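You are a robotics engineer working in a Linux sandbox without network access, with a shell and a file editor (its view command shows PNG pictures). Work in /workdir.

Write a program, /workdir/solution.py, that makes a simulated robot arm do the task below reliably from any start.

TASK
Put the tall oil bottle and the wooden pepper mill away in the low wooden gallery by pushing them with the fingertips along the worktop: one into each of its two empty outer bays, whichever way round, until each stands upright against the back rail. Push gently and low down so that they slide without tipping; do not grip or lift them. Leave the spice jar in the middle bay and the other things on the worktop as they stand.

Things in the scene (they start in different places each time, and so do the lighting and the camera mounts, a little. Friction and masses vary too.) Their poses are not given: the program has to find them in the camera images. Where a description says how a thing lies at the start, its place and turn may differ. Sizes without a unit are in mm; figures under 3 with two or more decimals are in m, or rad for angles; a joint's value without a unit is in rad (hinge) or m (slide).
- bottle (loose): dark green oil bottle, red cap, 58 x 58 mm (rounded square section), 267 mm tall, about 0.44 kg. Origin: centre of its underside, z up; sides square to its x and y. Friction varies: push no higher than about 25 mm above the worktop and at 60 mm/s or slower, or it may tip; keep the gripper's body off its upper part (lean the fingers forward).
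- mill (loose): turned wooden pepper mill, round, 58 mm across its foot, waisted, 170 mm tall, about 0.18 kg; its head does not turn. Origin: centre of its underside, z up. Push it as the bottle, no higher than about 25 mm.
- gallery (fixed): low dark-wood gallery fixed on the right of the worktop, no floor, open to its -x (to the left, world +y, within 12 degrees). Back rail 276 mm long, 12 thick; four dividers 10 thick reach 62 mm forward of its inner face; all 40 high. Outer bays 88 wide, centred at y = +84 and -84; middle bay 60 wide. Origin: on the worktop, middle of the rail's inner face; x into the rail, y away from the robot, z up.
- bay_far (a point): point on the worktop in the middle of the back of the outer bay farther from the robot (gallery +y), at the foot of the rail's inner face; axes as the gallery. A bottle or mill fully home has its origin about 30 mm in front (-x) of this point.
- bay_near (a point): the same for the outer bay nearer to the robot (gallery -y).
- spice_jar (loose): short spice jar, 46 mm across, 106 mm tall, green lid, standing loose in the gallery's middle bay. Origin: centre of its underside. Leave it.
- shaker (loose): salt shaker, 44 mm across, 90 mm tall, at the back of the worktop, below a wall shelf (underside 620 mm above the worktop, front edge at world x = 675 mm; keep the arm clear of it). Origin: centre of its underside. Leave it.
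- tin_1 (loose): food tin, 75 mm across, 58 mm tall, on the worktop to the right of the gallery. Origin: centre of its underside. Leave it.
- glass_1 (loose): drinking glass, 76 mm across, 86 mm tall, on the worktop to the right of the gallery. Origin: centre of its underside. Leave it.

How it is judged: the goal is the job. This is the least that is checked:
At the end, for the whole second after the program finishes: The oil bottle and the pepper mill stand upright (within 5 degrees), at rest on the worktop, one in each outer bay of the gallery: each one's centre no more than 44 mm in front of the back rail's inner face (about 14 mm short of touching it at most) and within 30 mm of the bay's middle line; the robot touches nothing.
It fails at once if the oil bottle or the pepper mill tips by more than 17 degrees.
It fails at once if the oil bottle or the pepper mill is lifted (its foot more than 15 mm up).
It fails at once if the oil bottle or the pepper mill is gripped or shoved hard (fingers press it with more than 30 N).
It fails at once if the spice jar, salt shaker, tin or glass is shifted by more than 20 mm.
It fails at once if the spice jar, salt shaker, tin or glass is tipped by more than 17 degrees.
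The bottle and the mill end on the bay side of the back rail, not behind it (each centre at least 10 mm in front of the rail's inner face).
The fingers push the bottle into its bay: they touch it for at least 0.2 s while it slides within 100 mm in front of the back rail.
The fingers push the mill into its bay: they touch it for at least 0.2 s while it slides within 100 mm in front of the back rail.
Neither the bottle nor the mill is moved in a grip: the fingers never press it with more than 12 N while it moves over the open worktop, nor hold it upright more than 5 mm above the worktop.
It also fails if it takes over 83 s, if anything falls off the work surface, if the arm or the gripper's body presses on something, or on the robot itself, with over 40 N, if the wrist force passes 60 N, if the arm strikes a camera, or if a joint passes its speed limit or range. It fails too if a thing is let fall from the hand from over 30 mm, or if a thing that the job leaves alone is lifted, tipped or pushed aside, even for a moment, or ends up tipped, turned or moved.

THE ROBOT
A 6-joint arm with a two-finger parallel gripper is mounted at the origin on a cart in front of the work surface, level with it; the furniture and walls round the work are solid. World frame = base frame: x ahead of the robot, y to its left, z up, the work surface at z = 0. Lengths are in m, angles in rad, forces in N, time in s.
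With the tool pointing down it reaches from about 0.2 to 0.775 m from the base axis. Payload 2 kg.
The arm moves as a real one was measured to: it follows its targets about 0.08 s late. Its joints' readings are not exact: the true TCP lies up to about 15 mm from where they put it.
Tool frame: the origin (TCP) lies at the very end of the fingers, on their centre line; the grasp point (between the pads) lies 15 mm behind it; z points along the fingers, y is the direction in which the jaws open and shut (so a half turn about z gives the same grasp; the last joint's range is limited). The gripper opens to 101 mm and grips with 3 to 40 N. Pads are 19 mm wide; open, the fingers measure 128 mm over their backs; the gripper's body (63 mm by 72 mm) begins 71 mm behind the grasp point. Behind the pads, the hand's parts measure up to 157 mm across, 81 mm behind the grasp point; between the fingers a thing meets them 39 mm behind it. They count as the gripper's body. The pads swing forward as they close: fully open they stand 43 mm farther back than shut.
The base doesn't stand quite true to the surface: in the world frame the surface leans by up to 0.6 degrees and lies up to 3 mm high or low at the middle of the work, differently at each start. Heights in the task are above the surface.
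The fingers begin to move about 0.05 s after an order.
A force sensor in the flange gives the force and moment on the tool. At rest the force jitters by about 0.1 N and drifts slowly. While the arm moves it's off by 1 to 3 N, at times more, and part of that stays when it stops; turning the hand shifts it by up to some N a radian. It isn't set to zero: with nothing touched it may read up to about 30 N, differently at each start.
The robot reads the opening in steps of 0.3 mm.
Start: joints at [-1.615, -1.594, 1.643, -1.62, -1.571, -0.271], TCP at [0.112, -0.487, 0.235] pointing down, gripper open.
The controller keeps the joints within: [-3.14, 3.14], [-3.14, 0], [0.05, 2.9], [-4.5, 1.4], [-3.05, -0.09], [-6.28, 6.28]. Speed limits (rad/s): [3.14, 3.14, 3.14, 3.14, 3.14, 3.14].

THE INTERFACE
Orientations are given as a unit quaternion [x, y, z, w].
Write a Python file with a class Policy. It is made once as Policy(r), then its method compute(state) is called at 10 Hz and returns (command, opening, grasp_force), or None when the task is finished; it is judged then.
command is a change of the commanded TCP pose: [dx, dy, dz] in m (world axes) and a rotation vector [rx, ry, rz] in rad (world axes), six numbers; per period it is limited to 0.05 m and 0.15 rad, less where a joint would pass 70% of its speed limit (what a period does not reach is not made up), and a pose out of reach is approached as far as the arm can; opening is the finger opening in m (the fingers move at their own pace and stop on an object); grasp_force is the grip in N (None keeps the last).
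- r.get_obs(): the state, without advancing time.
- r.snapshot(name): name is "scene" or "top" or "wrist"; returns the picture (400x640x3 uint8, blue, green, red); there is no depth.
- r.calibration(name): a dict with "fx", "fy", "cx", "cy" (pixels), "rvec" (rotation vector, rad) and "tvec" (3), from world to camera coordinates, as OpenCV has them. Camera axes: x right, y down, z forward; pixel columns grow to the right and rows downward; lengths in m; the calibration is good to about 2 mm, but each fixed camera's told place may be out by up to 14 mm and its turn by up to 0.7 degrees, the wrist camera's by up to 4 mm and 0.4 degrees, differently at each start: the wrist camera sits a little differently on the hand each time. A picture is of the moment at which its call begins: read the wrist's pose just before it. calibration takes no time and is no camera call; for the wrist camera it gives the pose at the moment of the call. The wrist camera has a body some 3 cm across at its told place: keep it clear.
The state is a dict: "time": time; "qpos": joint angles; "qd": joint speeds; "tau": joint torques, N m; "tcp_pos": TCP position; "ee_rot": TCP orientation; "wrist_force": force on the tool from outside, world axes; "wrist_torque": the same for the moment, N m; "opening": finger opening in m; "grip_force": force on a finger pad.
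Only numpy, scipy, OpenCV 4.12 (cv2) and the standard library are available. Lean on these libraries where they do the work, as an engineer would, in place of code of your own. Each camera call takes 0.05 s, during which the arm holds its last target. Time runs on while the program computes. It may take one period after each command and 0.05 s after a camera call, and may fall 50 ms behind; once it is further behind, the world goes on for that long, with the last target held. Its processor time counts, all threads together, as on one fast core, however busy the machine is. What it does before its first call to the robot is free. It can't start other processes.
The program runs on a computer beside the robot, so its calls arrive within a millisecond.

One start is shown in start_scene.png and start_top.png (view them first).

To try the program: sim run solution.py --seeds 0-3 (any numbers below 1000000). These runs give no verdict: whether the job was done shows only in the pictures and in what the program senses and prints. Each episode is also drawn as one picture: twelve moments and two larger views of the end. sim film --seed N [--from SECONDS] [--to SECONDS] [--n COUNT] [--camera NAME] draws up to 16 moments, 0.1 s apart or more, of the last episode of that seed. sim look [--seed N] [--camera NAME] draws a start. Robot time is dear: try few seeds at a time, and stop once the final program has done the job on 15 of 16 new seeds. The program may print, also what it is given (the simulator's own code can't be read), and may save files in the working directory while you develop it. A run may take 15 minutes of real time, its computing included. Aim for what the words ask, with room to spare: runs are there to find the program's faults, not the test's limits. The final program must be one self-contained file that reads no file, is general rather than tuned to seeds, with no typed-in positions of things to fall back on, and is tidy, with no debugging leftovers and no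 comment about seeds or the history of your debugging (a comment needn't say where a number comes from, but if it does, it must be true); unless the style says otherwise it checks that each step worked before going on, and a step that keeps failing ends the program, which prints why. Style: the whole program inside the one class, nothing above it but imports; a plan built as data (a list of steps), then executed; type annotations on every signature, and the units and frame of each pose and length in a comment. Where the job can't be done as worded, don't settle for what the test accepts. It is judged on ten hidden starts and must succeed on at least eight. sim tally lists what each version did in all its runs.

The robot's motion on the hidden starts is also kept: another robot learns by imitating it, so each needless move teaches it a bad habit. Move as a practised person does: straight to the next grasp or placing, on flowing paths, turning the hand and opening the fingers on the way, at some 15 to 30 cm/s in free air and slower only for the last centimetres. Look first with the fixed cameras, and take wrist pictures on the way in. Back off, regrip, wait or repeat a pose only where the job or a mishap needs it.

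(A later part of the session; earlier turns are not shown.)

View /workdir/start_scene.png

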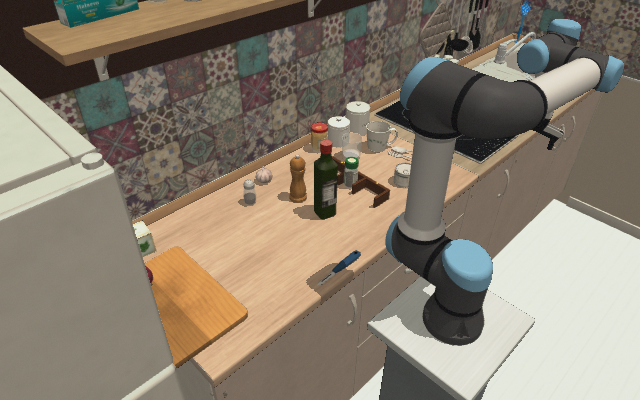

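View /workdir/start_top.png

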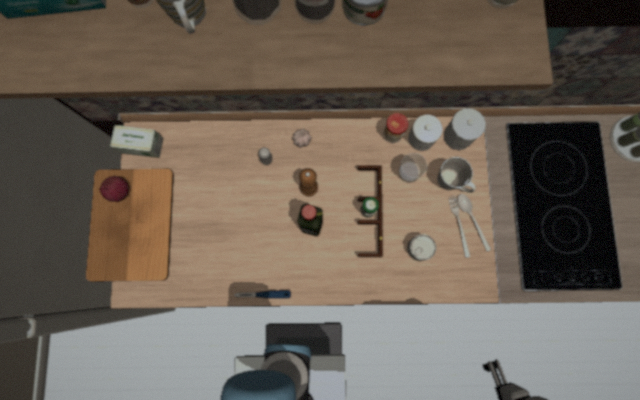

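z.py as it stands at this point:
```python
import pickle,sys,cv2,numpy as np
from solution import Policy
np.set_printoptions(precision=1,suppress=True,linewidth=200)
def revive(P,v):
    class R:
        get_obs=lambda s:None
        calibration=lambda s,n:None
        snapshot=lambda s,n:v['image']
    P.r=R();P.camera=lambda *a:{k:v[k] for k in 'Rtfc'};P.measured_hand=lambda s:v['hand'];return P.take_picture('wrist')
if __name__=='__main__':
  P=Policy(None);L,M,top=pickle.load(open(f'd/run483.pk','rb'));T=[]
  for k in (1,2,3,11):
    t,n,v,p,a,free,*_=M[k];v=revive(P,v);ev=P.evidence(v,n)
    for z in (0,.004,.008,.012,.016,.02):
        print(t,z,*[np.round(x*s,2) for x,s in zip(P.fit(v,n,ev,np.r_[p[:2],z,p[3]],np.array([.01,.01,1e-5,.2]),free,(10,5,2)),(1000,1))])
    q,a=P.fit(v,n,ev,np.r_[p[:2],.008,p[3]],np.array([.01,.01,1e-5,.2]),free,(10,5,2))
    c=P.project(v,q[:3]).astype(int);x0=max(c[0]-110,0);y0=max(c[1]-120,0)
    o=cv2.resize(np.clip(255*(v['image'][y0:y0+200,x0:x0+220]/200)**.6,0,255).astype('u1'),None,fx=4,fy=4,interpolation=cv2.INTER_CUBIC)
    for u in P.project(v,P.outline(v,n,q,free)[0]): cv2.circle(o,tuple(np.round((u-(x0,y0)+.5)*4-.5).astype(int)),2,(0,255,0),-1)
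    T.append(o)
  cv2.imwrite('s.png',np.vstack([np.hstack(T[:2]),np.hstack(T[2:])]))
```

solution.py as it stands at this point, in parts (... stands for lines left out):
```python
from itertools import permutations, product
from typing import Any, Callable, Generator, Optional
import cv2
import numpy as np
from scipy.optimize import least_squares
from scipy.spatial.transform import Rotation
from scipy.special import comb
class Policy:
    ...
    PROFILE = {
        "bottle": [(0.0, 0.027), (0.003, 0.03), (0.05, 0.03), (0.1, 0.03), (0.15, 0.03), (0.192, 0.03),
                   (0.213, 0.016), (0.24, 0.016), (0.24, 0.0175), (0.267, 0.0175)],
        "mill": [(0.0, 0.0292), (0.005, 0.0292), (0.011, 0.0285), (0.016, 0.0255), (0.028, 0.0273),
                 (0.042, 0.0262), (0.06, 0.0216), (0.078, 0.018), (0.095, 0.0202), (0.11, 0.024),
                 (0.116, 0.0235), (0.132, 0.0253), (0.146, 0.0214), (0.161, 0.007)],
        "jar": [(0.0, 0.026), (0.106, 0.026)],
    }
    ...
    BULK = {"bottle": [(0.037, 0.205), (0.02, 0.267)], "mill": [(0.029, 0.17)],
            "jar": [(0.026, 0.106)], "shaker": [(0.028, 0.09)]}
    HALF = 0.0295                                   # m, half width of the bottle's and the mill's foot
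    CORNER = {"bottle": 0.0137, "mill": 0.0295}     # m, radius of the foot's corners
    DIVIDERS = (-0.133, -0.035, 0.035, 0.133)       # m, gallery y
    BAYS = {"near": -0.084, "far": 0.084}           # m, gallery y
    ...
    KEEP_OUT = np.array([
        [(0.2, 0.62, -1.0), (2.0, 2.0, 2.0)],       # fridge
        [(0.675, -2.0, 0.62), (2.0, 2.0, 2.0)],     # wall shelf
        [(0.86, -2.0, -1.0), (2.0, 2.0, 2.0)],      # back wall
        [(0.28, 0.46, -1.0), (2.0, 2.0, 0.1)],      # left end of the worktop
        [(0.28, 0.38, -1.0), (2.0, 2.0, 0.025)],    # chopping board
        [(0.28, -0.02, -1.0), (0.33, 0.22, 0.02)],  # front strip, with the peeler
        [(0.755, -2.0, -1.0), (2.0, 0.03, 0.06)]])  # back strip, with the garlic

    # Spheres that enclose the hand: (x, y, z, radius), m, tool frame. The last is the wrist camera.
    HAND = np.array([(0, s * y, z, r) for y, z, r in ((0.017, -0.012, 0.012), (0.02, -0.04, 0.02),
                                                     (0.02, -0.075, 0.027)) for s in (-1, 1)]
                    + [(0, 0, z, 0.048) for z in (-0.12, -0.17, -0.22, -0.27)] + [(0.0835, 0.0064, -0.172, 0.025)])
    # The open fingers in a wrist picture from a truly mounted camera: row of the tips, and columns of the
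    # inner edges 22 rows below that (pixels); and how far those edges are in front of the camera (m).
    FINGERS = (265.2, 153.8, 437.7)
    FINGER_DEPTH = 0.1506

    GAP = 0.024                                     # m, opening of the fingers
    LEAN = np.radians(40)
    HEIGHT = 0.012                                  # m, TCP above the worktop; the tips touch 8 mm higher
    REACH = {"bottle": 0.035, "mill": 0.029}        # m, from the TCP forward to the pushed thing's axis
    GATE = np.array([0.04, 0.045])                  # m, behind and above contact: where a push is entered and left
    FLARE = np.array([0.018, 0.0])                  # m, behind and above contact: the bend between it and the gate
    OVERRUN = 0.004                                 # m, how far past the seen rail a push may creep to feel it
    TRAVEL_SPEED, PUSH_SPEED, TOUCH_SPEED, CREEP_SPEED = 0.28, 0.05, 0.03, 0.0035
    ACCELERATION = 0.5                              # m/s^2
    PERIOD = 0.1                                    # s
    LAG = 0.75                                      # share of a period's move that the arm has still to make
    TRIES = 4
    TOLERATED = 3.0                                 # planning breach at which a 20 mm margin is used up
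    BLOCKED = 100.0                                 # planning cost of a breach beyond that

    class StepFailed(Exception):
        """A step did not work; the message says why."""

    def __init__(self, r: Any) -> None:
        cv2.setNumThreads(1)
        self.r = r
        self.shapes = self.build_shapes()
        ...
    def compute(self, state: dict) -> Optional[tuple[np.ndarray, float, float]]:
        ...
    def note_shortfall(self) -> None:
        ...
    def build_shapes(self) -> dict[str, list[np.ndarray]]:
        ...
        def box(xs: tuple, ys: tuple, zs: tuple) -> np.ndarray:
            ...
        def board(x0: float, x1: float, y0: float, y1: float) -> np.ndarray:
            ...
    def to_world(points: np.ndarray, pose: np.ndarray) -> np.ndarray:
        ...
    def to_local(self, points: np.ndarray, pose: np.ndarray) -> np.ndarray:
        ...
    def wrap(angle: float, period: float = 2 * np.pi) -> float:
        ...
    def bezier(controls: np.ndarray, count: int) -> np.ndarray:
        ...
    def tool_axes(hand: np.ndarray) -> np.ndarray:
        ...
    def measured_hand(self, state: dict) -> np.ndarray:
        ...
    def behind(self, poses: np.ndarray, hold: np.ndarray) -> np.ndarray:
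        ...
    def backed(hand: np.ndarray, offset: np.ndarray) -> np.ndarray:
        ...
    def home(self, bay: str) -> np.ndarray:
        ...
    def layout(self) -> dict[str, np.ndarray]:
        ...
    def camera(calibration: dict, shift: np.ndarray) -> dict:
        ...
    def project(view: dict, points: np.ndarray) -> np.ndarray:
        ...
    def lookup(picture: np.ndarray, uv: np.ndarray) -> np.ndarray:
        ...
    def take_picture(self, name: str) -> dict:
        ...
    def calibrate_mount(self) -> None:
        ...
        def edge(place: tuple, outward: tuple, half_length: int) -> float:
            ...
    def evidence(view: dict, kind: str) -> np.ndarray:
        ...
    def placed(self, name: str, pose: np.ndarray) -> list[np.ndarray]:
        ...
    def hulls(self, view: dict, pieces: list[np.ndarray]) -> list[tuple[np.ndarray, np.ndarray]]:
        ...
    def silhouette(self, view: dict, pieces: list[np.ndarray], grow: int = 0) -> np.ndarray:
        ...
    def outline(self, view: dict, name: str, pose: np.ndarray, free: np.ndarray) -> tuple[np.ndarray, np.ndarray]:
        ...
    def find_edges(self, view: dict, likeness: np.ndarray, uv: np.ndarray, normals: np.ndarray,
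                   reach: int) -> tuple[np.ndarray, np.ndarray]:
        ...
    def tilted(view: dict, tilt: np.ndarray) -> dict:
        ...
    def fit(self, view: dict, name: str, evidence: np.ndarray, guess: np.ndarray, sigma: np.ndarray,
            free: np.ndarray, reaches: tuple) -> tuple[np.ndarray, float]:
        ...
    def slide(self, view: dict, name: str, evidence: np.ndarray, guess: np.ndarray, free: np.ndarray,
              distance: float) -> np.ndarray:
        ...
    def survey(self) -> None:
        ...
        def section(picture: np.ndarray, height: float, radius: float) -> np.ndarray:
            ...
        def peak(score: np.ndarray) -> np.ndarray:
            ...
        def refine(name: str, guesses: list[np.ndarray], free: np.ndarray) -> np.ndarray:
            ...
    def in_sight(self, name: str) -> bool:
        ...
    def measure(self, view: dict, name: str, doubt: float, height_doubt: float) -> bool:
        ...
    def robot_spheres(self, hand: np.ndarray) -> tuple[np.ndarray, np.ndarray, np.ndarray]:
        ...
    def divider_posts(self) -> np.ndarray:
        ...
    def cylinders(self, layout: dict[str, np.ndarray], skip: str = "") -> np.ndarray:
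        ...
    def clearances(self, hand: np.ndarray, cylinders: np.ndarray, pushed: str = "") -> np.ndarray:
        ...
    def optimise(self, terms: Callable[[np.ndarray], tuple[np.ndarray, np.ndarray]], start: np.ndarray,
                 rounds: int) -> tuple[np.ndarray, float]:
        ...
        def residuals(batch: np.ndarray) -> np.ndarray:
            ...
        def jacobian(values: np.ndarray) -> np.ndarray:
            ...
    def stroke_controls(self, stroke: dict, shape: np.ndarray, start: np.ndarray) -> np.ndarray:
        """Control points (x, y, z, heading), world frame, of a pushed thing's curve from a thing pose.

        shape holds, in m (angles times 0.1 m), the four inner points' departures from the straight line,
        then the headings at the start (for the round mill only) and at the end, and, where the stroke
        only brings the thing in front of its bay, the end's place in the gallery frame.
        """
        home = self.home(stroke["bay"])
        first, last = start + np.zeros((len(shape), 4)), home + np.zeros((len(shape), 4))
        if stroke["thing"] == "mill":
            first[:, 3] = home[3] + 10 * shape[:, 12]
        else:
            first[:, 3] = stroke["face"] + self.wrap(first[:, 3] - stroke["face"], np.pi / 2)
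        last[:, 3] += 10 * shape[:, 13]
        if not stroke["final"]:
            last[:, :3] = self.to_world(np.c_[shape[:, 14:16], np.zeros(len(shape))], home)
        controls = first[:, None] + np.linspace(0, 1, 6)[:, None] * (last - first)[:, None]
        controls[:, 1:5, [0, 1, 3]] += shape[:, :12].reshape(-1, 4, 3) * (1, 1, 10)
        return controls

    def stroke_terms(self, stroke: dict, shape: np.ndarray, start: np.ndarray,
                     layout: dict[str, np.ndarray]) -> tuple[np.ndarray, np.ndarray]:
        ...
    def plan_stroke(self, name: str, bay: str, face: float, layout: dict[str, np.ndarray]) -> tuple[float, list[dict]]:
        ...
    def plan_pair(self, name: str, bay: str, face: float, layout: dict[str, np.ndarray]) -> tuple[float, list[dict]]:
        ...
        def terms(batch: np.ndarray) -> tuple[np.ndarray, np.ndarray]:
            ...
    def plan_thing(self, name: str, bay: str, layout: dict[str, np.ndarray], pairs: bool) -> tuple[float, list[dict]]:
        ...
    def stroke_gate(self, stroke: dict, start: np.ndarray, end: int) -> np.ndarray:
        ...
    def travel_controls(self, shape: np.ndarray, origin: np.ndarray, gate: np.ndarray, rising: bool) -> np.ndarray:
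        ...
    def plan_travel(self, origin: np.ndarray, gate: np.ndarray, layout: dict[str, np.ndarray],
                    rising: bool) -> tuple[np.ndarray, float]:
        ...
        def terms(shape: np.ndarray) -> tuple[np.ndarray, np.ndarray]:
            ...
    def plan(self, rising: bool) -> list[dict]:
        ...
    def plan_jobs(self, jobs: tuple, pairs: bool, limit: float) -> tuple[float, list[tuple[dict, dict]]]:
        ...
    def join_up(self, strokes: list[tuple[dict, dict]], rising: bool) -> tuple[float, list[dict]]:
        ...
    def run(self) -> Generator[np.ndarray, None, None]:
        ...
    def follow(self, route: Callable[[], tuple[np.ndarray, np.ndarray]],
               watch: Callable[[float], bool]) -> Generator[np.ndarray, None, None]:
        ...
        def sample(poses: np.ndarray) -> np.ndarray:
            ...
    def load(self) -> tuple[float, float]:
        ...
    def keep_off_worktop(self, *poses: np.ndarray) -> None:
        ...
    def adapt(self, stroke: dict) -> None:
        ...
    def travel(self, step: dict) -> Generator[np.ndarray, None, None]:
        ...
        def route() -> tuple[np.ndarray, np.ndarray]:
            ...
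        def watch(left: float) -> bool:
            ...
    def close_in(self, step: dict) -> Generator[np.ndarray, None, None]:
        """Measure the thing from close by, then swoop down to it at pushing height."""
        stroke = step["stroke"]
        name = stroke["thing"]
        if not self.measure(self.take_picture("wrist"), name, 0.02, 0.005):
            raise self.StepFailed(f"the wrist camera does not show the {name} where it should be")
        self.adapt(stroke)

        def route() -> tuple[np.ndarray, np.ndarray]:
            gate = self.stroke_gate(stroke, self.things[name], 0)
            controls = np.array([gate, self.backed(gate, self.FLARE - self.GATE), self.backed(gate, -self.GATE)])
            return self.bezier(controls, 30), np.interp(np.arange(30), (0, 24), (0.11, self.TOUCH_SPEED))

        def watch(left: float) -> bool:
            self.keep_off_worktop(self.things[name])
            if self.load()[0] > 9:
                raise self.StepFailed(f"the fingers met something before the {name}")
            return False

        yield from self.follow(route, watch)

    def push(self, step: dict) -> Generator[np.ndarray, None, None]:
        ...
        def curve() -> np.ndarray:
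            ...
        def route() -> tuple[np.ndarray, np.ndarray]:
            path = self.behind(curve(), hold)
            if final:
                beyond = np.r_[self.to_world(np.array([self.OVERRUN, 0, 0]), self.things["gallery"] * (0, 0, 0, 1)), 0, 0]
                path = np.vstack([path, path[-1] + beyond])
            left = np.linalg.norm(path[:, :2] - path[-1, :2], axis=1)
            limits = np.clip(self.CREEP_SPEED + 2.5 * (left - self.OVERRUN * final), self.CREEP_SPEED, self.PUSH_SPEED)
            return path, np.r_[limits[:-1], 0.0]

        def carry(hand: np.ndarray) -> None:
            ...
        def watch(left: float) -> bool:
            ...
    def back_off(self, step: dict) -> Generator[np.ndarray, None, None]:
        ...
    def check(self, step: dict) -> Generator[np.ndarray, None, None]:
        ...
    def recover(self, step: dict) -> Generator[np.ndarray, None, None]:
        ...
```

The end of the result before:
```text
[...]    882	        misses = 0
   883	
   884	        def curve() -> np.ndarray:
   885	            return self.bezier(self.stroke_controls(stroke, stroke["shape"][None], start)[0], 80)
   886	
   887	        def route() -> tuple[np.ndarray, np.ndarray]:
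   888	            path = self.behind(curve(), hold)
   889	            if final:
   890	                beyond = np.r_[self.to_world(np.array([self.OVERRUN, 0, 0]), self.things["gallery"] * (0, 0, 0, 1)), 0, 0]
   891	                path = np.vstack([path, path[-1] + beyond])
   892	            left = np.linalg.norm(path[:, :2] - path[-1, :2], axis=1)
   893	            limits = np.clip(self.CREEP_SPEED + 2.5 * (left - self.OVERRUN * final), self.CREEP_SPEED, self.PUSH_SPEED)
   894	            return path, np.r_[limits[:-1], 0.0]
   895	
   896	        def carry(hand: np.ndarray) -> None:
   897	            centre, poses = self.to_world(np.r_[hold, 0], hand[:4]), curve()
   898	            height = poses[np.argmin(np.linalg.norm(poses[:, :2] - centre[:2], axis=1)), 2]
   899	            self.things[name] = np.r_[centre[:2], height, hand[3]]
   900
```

```bash
cd /workdir; python3 - <<'E'
s=open('solution.py').read()
def rep(a,b):
    global s
    assert a in s,a
    s=s.replace(a,b)
rep("HEIGHT = 0.012 ","HEIGHT = 0.011 ")
rep('"mill": 0.029}        # m, from','"mill": 0.03}         # m, from')
rep("# Spheres that enclose the hand","# Spheres that stand in for the hand")
rep("the end's place in the gallery frame.","the end's place in the frame of the home pose.")
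rep("only brings the thing in front of its bay,","is not the final one,")
rep('''where it should be")
        self.adapt(stroke)
''','''where it should be")
        if not self.stowed:                         # the gallery has only been seen from afar, so its height is rough
            self.things["gallery"][2] = (self.things["gallery"][2] + self.things[name][2]) / 2
        self.adapt(stroke)
''')
rep('''                beyond = np.r_[self.to_world(np.array([self.OVERRUN, 0, 0]), self.things["gallery"] * (0, 0, 0, 1)), 0, 0]
                path = np.vstack([path, path[-1] + beyond])
''','''                inward = self.things["gallery"][3]
                path = np.vstack([path, path[-1] + self.OVERRUN * np.array([np.cos(inward), np.sin(inward), 0, 0, 0])])
''')
rep("    class StepFailed","    class StepFailed")
open('solution.py','w').write(s)
E
awk 'length>120{print FILENAME": "FNR": "length}' solution.py
cat > inj.txt <<'E'

B3=Policy
class Policy(B3):
    inj=0
    def plan_stroke(s,name,*a):
        c,w=B3.plan_stroke(s,name,*a);return c+(20 if name=='bottle' and len(s.targets)<3 else 0),w
    def load(s):
        a,b=B3.load(s)
        if s.cur=='push' and s.stowed:
            n=({'bottle','mill'}-set(s.stowed)).pop();d=s.to_local(s.things[n][:3],s.things['gallery'])[0]
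            if s.inj==0 and d>-.12: s.inj=1;return 9,0
            if s.inj==1 and d>-.0372: s.inj=2;return 4,0
        return a,b
E
cat solution.py wrap.txt inj.txt > dev.py; sim run dev.py --seeds 30 2>&1 | cut -c1-190
```

```text
seed 30: ran (27.67 s, 3.48 s of it while the program computed)
  peaks (forces smoothed over 0.04 s; joint_speed as a share of its limit): {'wrist_N': 27.14, 'joint_speed': 0.7}
  printed:
    tag 7332 mount [0.  1.  2.2] {'gallery': array([ 473.3, -248. ,   -0. ,  -87.6]), 'bottle': array([539.6, -64.1,  -0. ,  48.6]), 'mill': array([409.3,  61.8,   0. ,   0.3]), 'shaker': ar
    0.0 travel {'thing': 'mill', 'bay': 'near', 'face': np.float64(-1.6758967832864338), 'final': True}
      3.2 travel gallery a=0.98 [-0.8 -0.5] [ 496.3 -243.8   -0.2  -88.2] d [23.   4.2 -0.2 -0.6] rel 
      4.9 travel mill a=0.80 [-1.  -1.3] [426.   74.4  -3.6   0.3] d [-6.3  8.3 -3.4 -0. ] rel [  73.5   -1.7 -140.     5. ]
      5.2 close_in mill a=0.93 [-0.7 -1.4] [426.1  72.3  -0.6   0.3] d [ 0.1 -2.1  3.  -0. ] rel [ 75.7  -1.1 -67.6   4.1]
    6.3 push {'thing': 'mill', 'bay': 'near', 'face': np.float64(-1.6758967832864338), 'final': True}
      6.8 push mill a=0.71 [-0.7 -1.5] [426.1  54.   -0.5 -93.2] d [ 1.1 -1.4  0.  -0. ] rel [ 31.4   1.2 -11.   -0. ]
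      8.3 push mill a=0.67 [-0.8 -1.5] [420.2 -19.5  -0.5 -92.7] d [ 0.1  0.1  0.  -0. ] rel [ 31.3   1.2 -11.   -0. ]
      9.8 push mill a=0.63 [-0.8 -1.5] [416.  -89.2  -0.4 -91.7] d [-0.1  0.   0.  -0. ] rel [ 31.2   1.2 -11.   -0. ]
      10.8 push gallery a=0.88 [-0.7 -1.7] [ 493.7 -243.     1.6  -87.9] d [-2.6  0.7  2.   0.3] rel 
      10.8 push mill a=0.59 [-0.8 -1.6] [ 413.9 -139.1   -0.4  -90.7] d [ 0.2  0.   0.  -0. ] rel [ 31.2   1.3 -11.   -0. ]
      11.8 push gallery a=0.94 [-0.7 -1.8] [ 494.  -243.8    2.4  -87.9] d [ 0.3 -0.8  0.8 -0. ] rel 
      11.8 push mill a=0.71 [-0.9 -1.9] [ 410.2 -183.7    1.4  -89.2] d [-0.2  0.1  0.  -0. ] rel [ 31.1   1.1 -10.5  -0. ]
      14.3 check mill a=0.92 [-1.4 -1.6] [ 408.5 -216.4    4.9  -88.1] d [-0.6  3.   2.5 -0. ] rel [ 57.5   0.5 -35.4   0. ]
      14.3 check gallery a=0.99 [-1.1 -1.9] [ 493.7 -242.4    3.8  -88.1] d [-0.3  1.4  1.4 -0.1] rel 
    the mill is home: -0.6 mm off the rail and -0.2 mm off the middle of its bay
    14.3 travel {'thing': 'bottle', 'bay': 'far', 'face': np.float64(-0.7221571993033433), 'final': False}
      15.3 travel bottle a=0.92 [ 0.7 -1.2] [568.2 -54.9  -8.8  52.2] d [11.9 -3.3 -5.2  3.6] rel [ 69.9  74.4 -90.8  17.8]
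      15.6 close_in bottle a=0.95 [ 0.3 -1.7] [563.5 -54.8   0.2  50.6] d [-4.7  0.1  9.  -1.7] rel [ 79.2   5.9 -61.7   1. ]
    16.8 push {'thing': 'bottle', 'bay': 'far', 'face': np.float64(-0.7221571993033433), 'final': False}
      17.3 push bottle a=0.68 [ 0.3 -1.7] [580.  -70.2   1.3 -41.6] d [ 1.1 -1.4  0.  -0.3] rel [ 36.8  -0.3 -10.8  -0.3]
      19.4 check bottle a=0.95 [-0.3 -2.1] [607.7 -98.5   6.  -42.4] d [-2.   1.   2.3 -0.1] rel [ 64.3  -1.  -35.8  -0.1]
    19.4 travel {'thing': 'bottle', 'bay': 'far', 'face': np.float64(-1.5290140351413735), 'final': True}
      21.4 close_in bottle a=1.00 [-0.1 -2.3] [603.1 -99.9   5.2 -42.7] d [-4.6 -1.4 -0.9 -0.4] rel [ 83.2  -1.2 -71.2  -3.8]
    SHORT 21.725 [   2.2    0.3   -0.2 -142.7   -3.1]
    SHORT 21.925 [  -0.1    0.2   -0.2 -224.2   -2.5]
    SHORT 22.125 [  -0.7   -0.     0.1 -226.6   -1.2]
    SHORT 22.325 [  -0.6   -0.2    0.  -176.7   -0.1]
    SHORT 22.525 [ -0.1  -0.2  -0.  -95.   -0. ]
    22.5 push {'thing': 'bottle', 'bay': 'far', 'face': np.float64(-1.5290140351413735), 'final': True}
      23.0 push bottle a=0.24 [-0.1 -2.3] [ 607.1 -124.8    5.1  -56.2] d [ 5.1 -9.   0.   1.5] rel [ 45.3  -0.5 -11.4   1.5]
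    a step failed: the bottle has run into something
    SHORT 23.775 [ 0.4  2.8 -0.4 14.2 -1.5]
    SHORT 24.475 [ 0.1 -2.7  1.1 -6.9  4.4]
      24.5 back_off bottle a=1.00 [-0.  -2.3] [ 608.2 -141.2    5.1 -105.8] d [ 10.7  -1.1   0.1 -28.6] rel [ 70.8  13.5 -56.7 -25.6]
    a step failed: there is no clear way to push what is left into the bays
    a step failed: there is no clear way to push what is left into the bays
    a step failed: there is no clear way to push what is left into the bays
    giving up: there is no clear way to push what is left into the bays
seed 30 drawn, picture: /workdir/pics/film_15_30.png
1 run
```

```bash
cd /workdir; cat > z4.py <<'E'
import pickle,sys,cv2,numpy as np
from solution import Policy
from z import revive
np.set_printoptions(precision=1,suppress=True,linewidth=200)
for tag in sys.argv[1:]:
    P=Policy(None);L,M,top=pickle.load(open(f'd/run{tag}.pk','rb'));print(tag,{k:round(1000*v,1) for k,v in top.items() if k[0]=='z'})
    f=P.fit
    def fit(*a): P.last=f(*a);return P.last
    P.fit=fit
    for t,n,v,p,a,free,th,d,hd in M:
        if n=='gallery' or d<.0149: continue
        if 'R0' in v: v={**v,'R':v['R0'],'t':v['t0']}
        v=revive(P,v);out=[]
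        for hd2 in (.005,.012):
          for dz in (-.008,0,.008):
            P.things={k:x.copy() for k,x in th.items()};P.things[n]=p+[0,0,dz,0];P.sighted=set(th);P.tilt=np.radians([0,-1.])
            P.measure(v,n,d,hd2);q,b=P.last;out.append(f'{q[2]*1000:5.1f}/{b:.2f}')
        print(f'  {t:4.1f} {n:6} {d} got {p[2]*1000:5.1f}',*out)
E
python3 z4.py 7332 8082 7508 5409 6012 7930 6655 7786 483
```

```text
7332 {}
   4.9 mill   0.015 got  -3.6  -4.6/0.82  -4.1/0.80  -3.6/0.81  -4.4/0.81  -4.2/0.80  -4.1/0.80
   5.2 mill   0.02 got  -0.6  -0.7/0.93  -0.5/0.94  -0.2/0.93  -0.5/0.94  -0.5/0.94  -0.4/0.94
  15.3 bottle 0.015 got  -8.8 -14.8/0.91 -13.1/0.91 -11.3/0.92 -14.4/0.90 -13.8/0.91 -13.7/0.91
  15.6 bottle 0.02 got   0.2   0.3/0.95   2.4/0.97   4.9/0.99   2.6/0.98   3.2/0.97   3.8/0.97
  21.4 bottle 0.02 got   5.2   1.9/1.00   4.3/1.00   6.8/1.00   3.2/1.00   3.7/1.00   4.3/1.00
  24.5 bottle 0.04 got   5.1   2.7/0.95   5.4/0.99   7.9/1.00   4.8/0.98   5.5/0.99   6.1/1.00
8082 {'zbottle': np.float64(8.5), 'zmill': np.float64(9.5)}
   4.0 bottle 0.015 got  13.7   8.4/0.94   8.6/0.95  15.2/0.89   8.4/0.94   8.5/0.95   8.5/0.94
   4.3 bottle 0.015 got   8.3   4.6/0.94   7.8/0.97   9.4/0.97   5.1/0.93   7.5/0.95   8.3/0.97
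   9.2 bottle 0.015 got   7.3   5.0/1.00   7.1/1.00   9.1/1.00   6.6/1.00   7.1/1.00   7.5/1.00
  19.3 mill   0.015 got  13.8   9.8/0.95  10.2/0.95  10.5/0.95  10.0/0.95  10.1/0.95  10.1/0.95
  25.3 mill   0.015 got  13.1  10.0/0.95  10.4/0.96  10.7/0.96  10.2/0.96  10.3/0.96  10.4/0.96
  29.3 mill   0.04 got  12.0  10.5/0.95  10.8/0.95  11.0/0.96  10.7/0.95  10.7/0.95  10.8/0.95
  30.2 mill   0.015 got  13.8  10.3/0.97  10.6/0.98  10.9/0.99  10.5/0.98  10.5/0.98  10.6/0.99
  36.1 mill   0.015 got  13.8  10.5/0.97  10.7/0.97  11.0/0.97  10.6/0.97  10.7/0.97  10.7/0.97
7508 {'zmill': np.float64(3.9), 'zbottle': np.float64(6.7)}
   3.5 mill   0.015 got  15.2   5.2/0.89   5.4/0.89   5.6/0.88   5.1/0.89   5.2/0.89   5.3/0.89
   3.9 mill   0.015 got   5.0   5.3/0.93   5.6/0.95   5.9/0.94   5.6/0.95   5.6/0.95   5.7/0.94
   9.2 mill   0.015 got   3.8   5.1/0.92   5.5/0.93   5.8/0.93   5.4/0.93   5.5/0.94   5.6/0.94
  14.8 mill   0.04 got   7.5   5.9/0.99   6.3/0.99   6.6/0.98   6.2/0.99   6.3/0.99   6.3/0.98
  15.8 mill   0.015 got   5.0   6.2/1.00   6.5/0.99   6.8/1.00   6.5/0.99   6.6/1.00   6.6/0.99
  21.0 mill   0.015 got   4.7   6.4/0.97   6.7/0.98   6.9/0.98   6.6/0.98   6.7/0.98   6.8/0.98
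  27.7 bottle 0.015 got   7.8   4.4/0.99   6.2/0.99   8.2/1.00   5.2/0.99   5.7/0.99   6.2/0.99
  32.8 bottle 0.015 got   5.8   3.8/1.00   5.6/1.00   7.4/1.00   5.2/1.00   5.6/1.00   5.9/1.00
5409 {'zbottle': np.float64(6.4), 'zmill': np.float64(8.2)}
   2.9 bottle 0.015 got  10.9   5.1/0.99   9.6/0.99  14.2/1.00   7.5/0.98   8.5/0.99   9.5/1.00
   3.9 bottle 0.015 got   8.9   5.1/1.00   7.0/0.99   9.5/1.00   6.1/1.00   6.5/0.99   6.9/0.99
   9.4 bottle 0.015 got   8.1   5.4/0.99   7.3/1.00   9.4/1.00   6.6/1.00   7.1/1.00   7.6/1.00
  20.2 mill   0.015 got   8.7   7.5/0.96   7.8/0.96   8.1/0.95   7.7/0.97   7.8/0.96   7.8/0.95
  25.2 mill   0.015 got   8.8   7.8/0.95   8.0/0.96   8.3/0.95   7.9/0.95   8.0/0.95   8.1/0.96
6012 {}
   4.4 mill   0.02 got   6.9   6.4/0.93   6.7/0.91   7.0/0.92   6.7/0.92   6.7/0.91   6.8/0.92
  16.8 bottle 0.02 got   8.3   6.7/0.94   8.9/0.96  11.2/1.00   8.6/0.96   8.8/0.96   9.5/0.95
7930 {}
   2.6 bottle 0.015 got   9.4   5.8/0.98   9.6/0.98  13.5/0.98   9.2/0.98   9.8/0.98  10.9/0.99
   3.4 bottle 0.02 got  10.5   8.1/0.98  10.3/0.99  12.7/0.99   9.8/0.99  10.3/0.99  10.8/0.99
  12.3 mill   0.02 got  13.4  13.2/0.97  13.4/0.97  13.7/0.97  13.4/0.97  13.4/0.97  13.5/0.97
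6655 {}
   4.3 mill   0.015 got   9.9   9.8/0.91  10.2/0.91  10.6/0.91  10.1/0.91  10.3/0.91  10.3/0.91
   4.8 mill   0.02 got  10.3   9.9/0.97  10.2/0.98  10.5/0.99  10.2/0.98  10.2/0.98  10.2/0.98
  11.3 bottle 0.015 got  10.8   9.3/0.92  13.1/0.91  16.9/0.89  13.0/0.90  14.0/0.90  15.6/0.90
  11.9 bottle 0.02 got   9.4   8.2/0.95  10.5/0.97  12.7/0.96  10.3/0.97  10.8/0.97  11.3/0.97
7786 {}
   3.8 bottle 0.015 got   5.2   2.5/0.95   6.1/0.97   8.7/0.97   5.7/0.97   6.6/0.97   6.8/0.95
   4.2 bottle 0.02 got   5.7   3.4/0.97   6.1/0.97   9.1/0.99   5.5/0.97   6.9/0.99   7.4/0.98
  16.1 mill   0.02 got  11.6  11.5/0.94  11.8/0.94  12.2/0.94  11.8/0.95  11.8/0.94  11.9/0.94
483 {}
   3.4 bottle 0.015 got  23.7  17.0/0.94  20.8/0.92  24.0/0.91  17.5/0.93  18.1/0.93  19.8/0.92
   3.9 bottle 0.015 got  14.2   9.1/0.96  11.5/0.98  13.3/0.98  10.0/0.98  10.5/0.98  10.3/0.98
  15.5 mill   0.015 got   7.4   6.5/0.91   6.8/0.91   7.3/0.91   6.7/0.91   6.8/0.91   7.0/0.91
```

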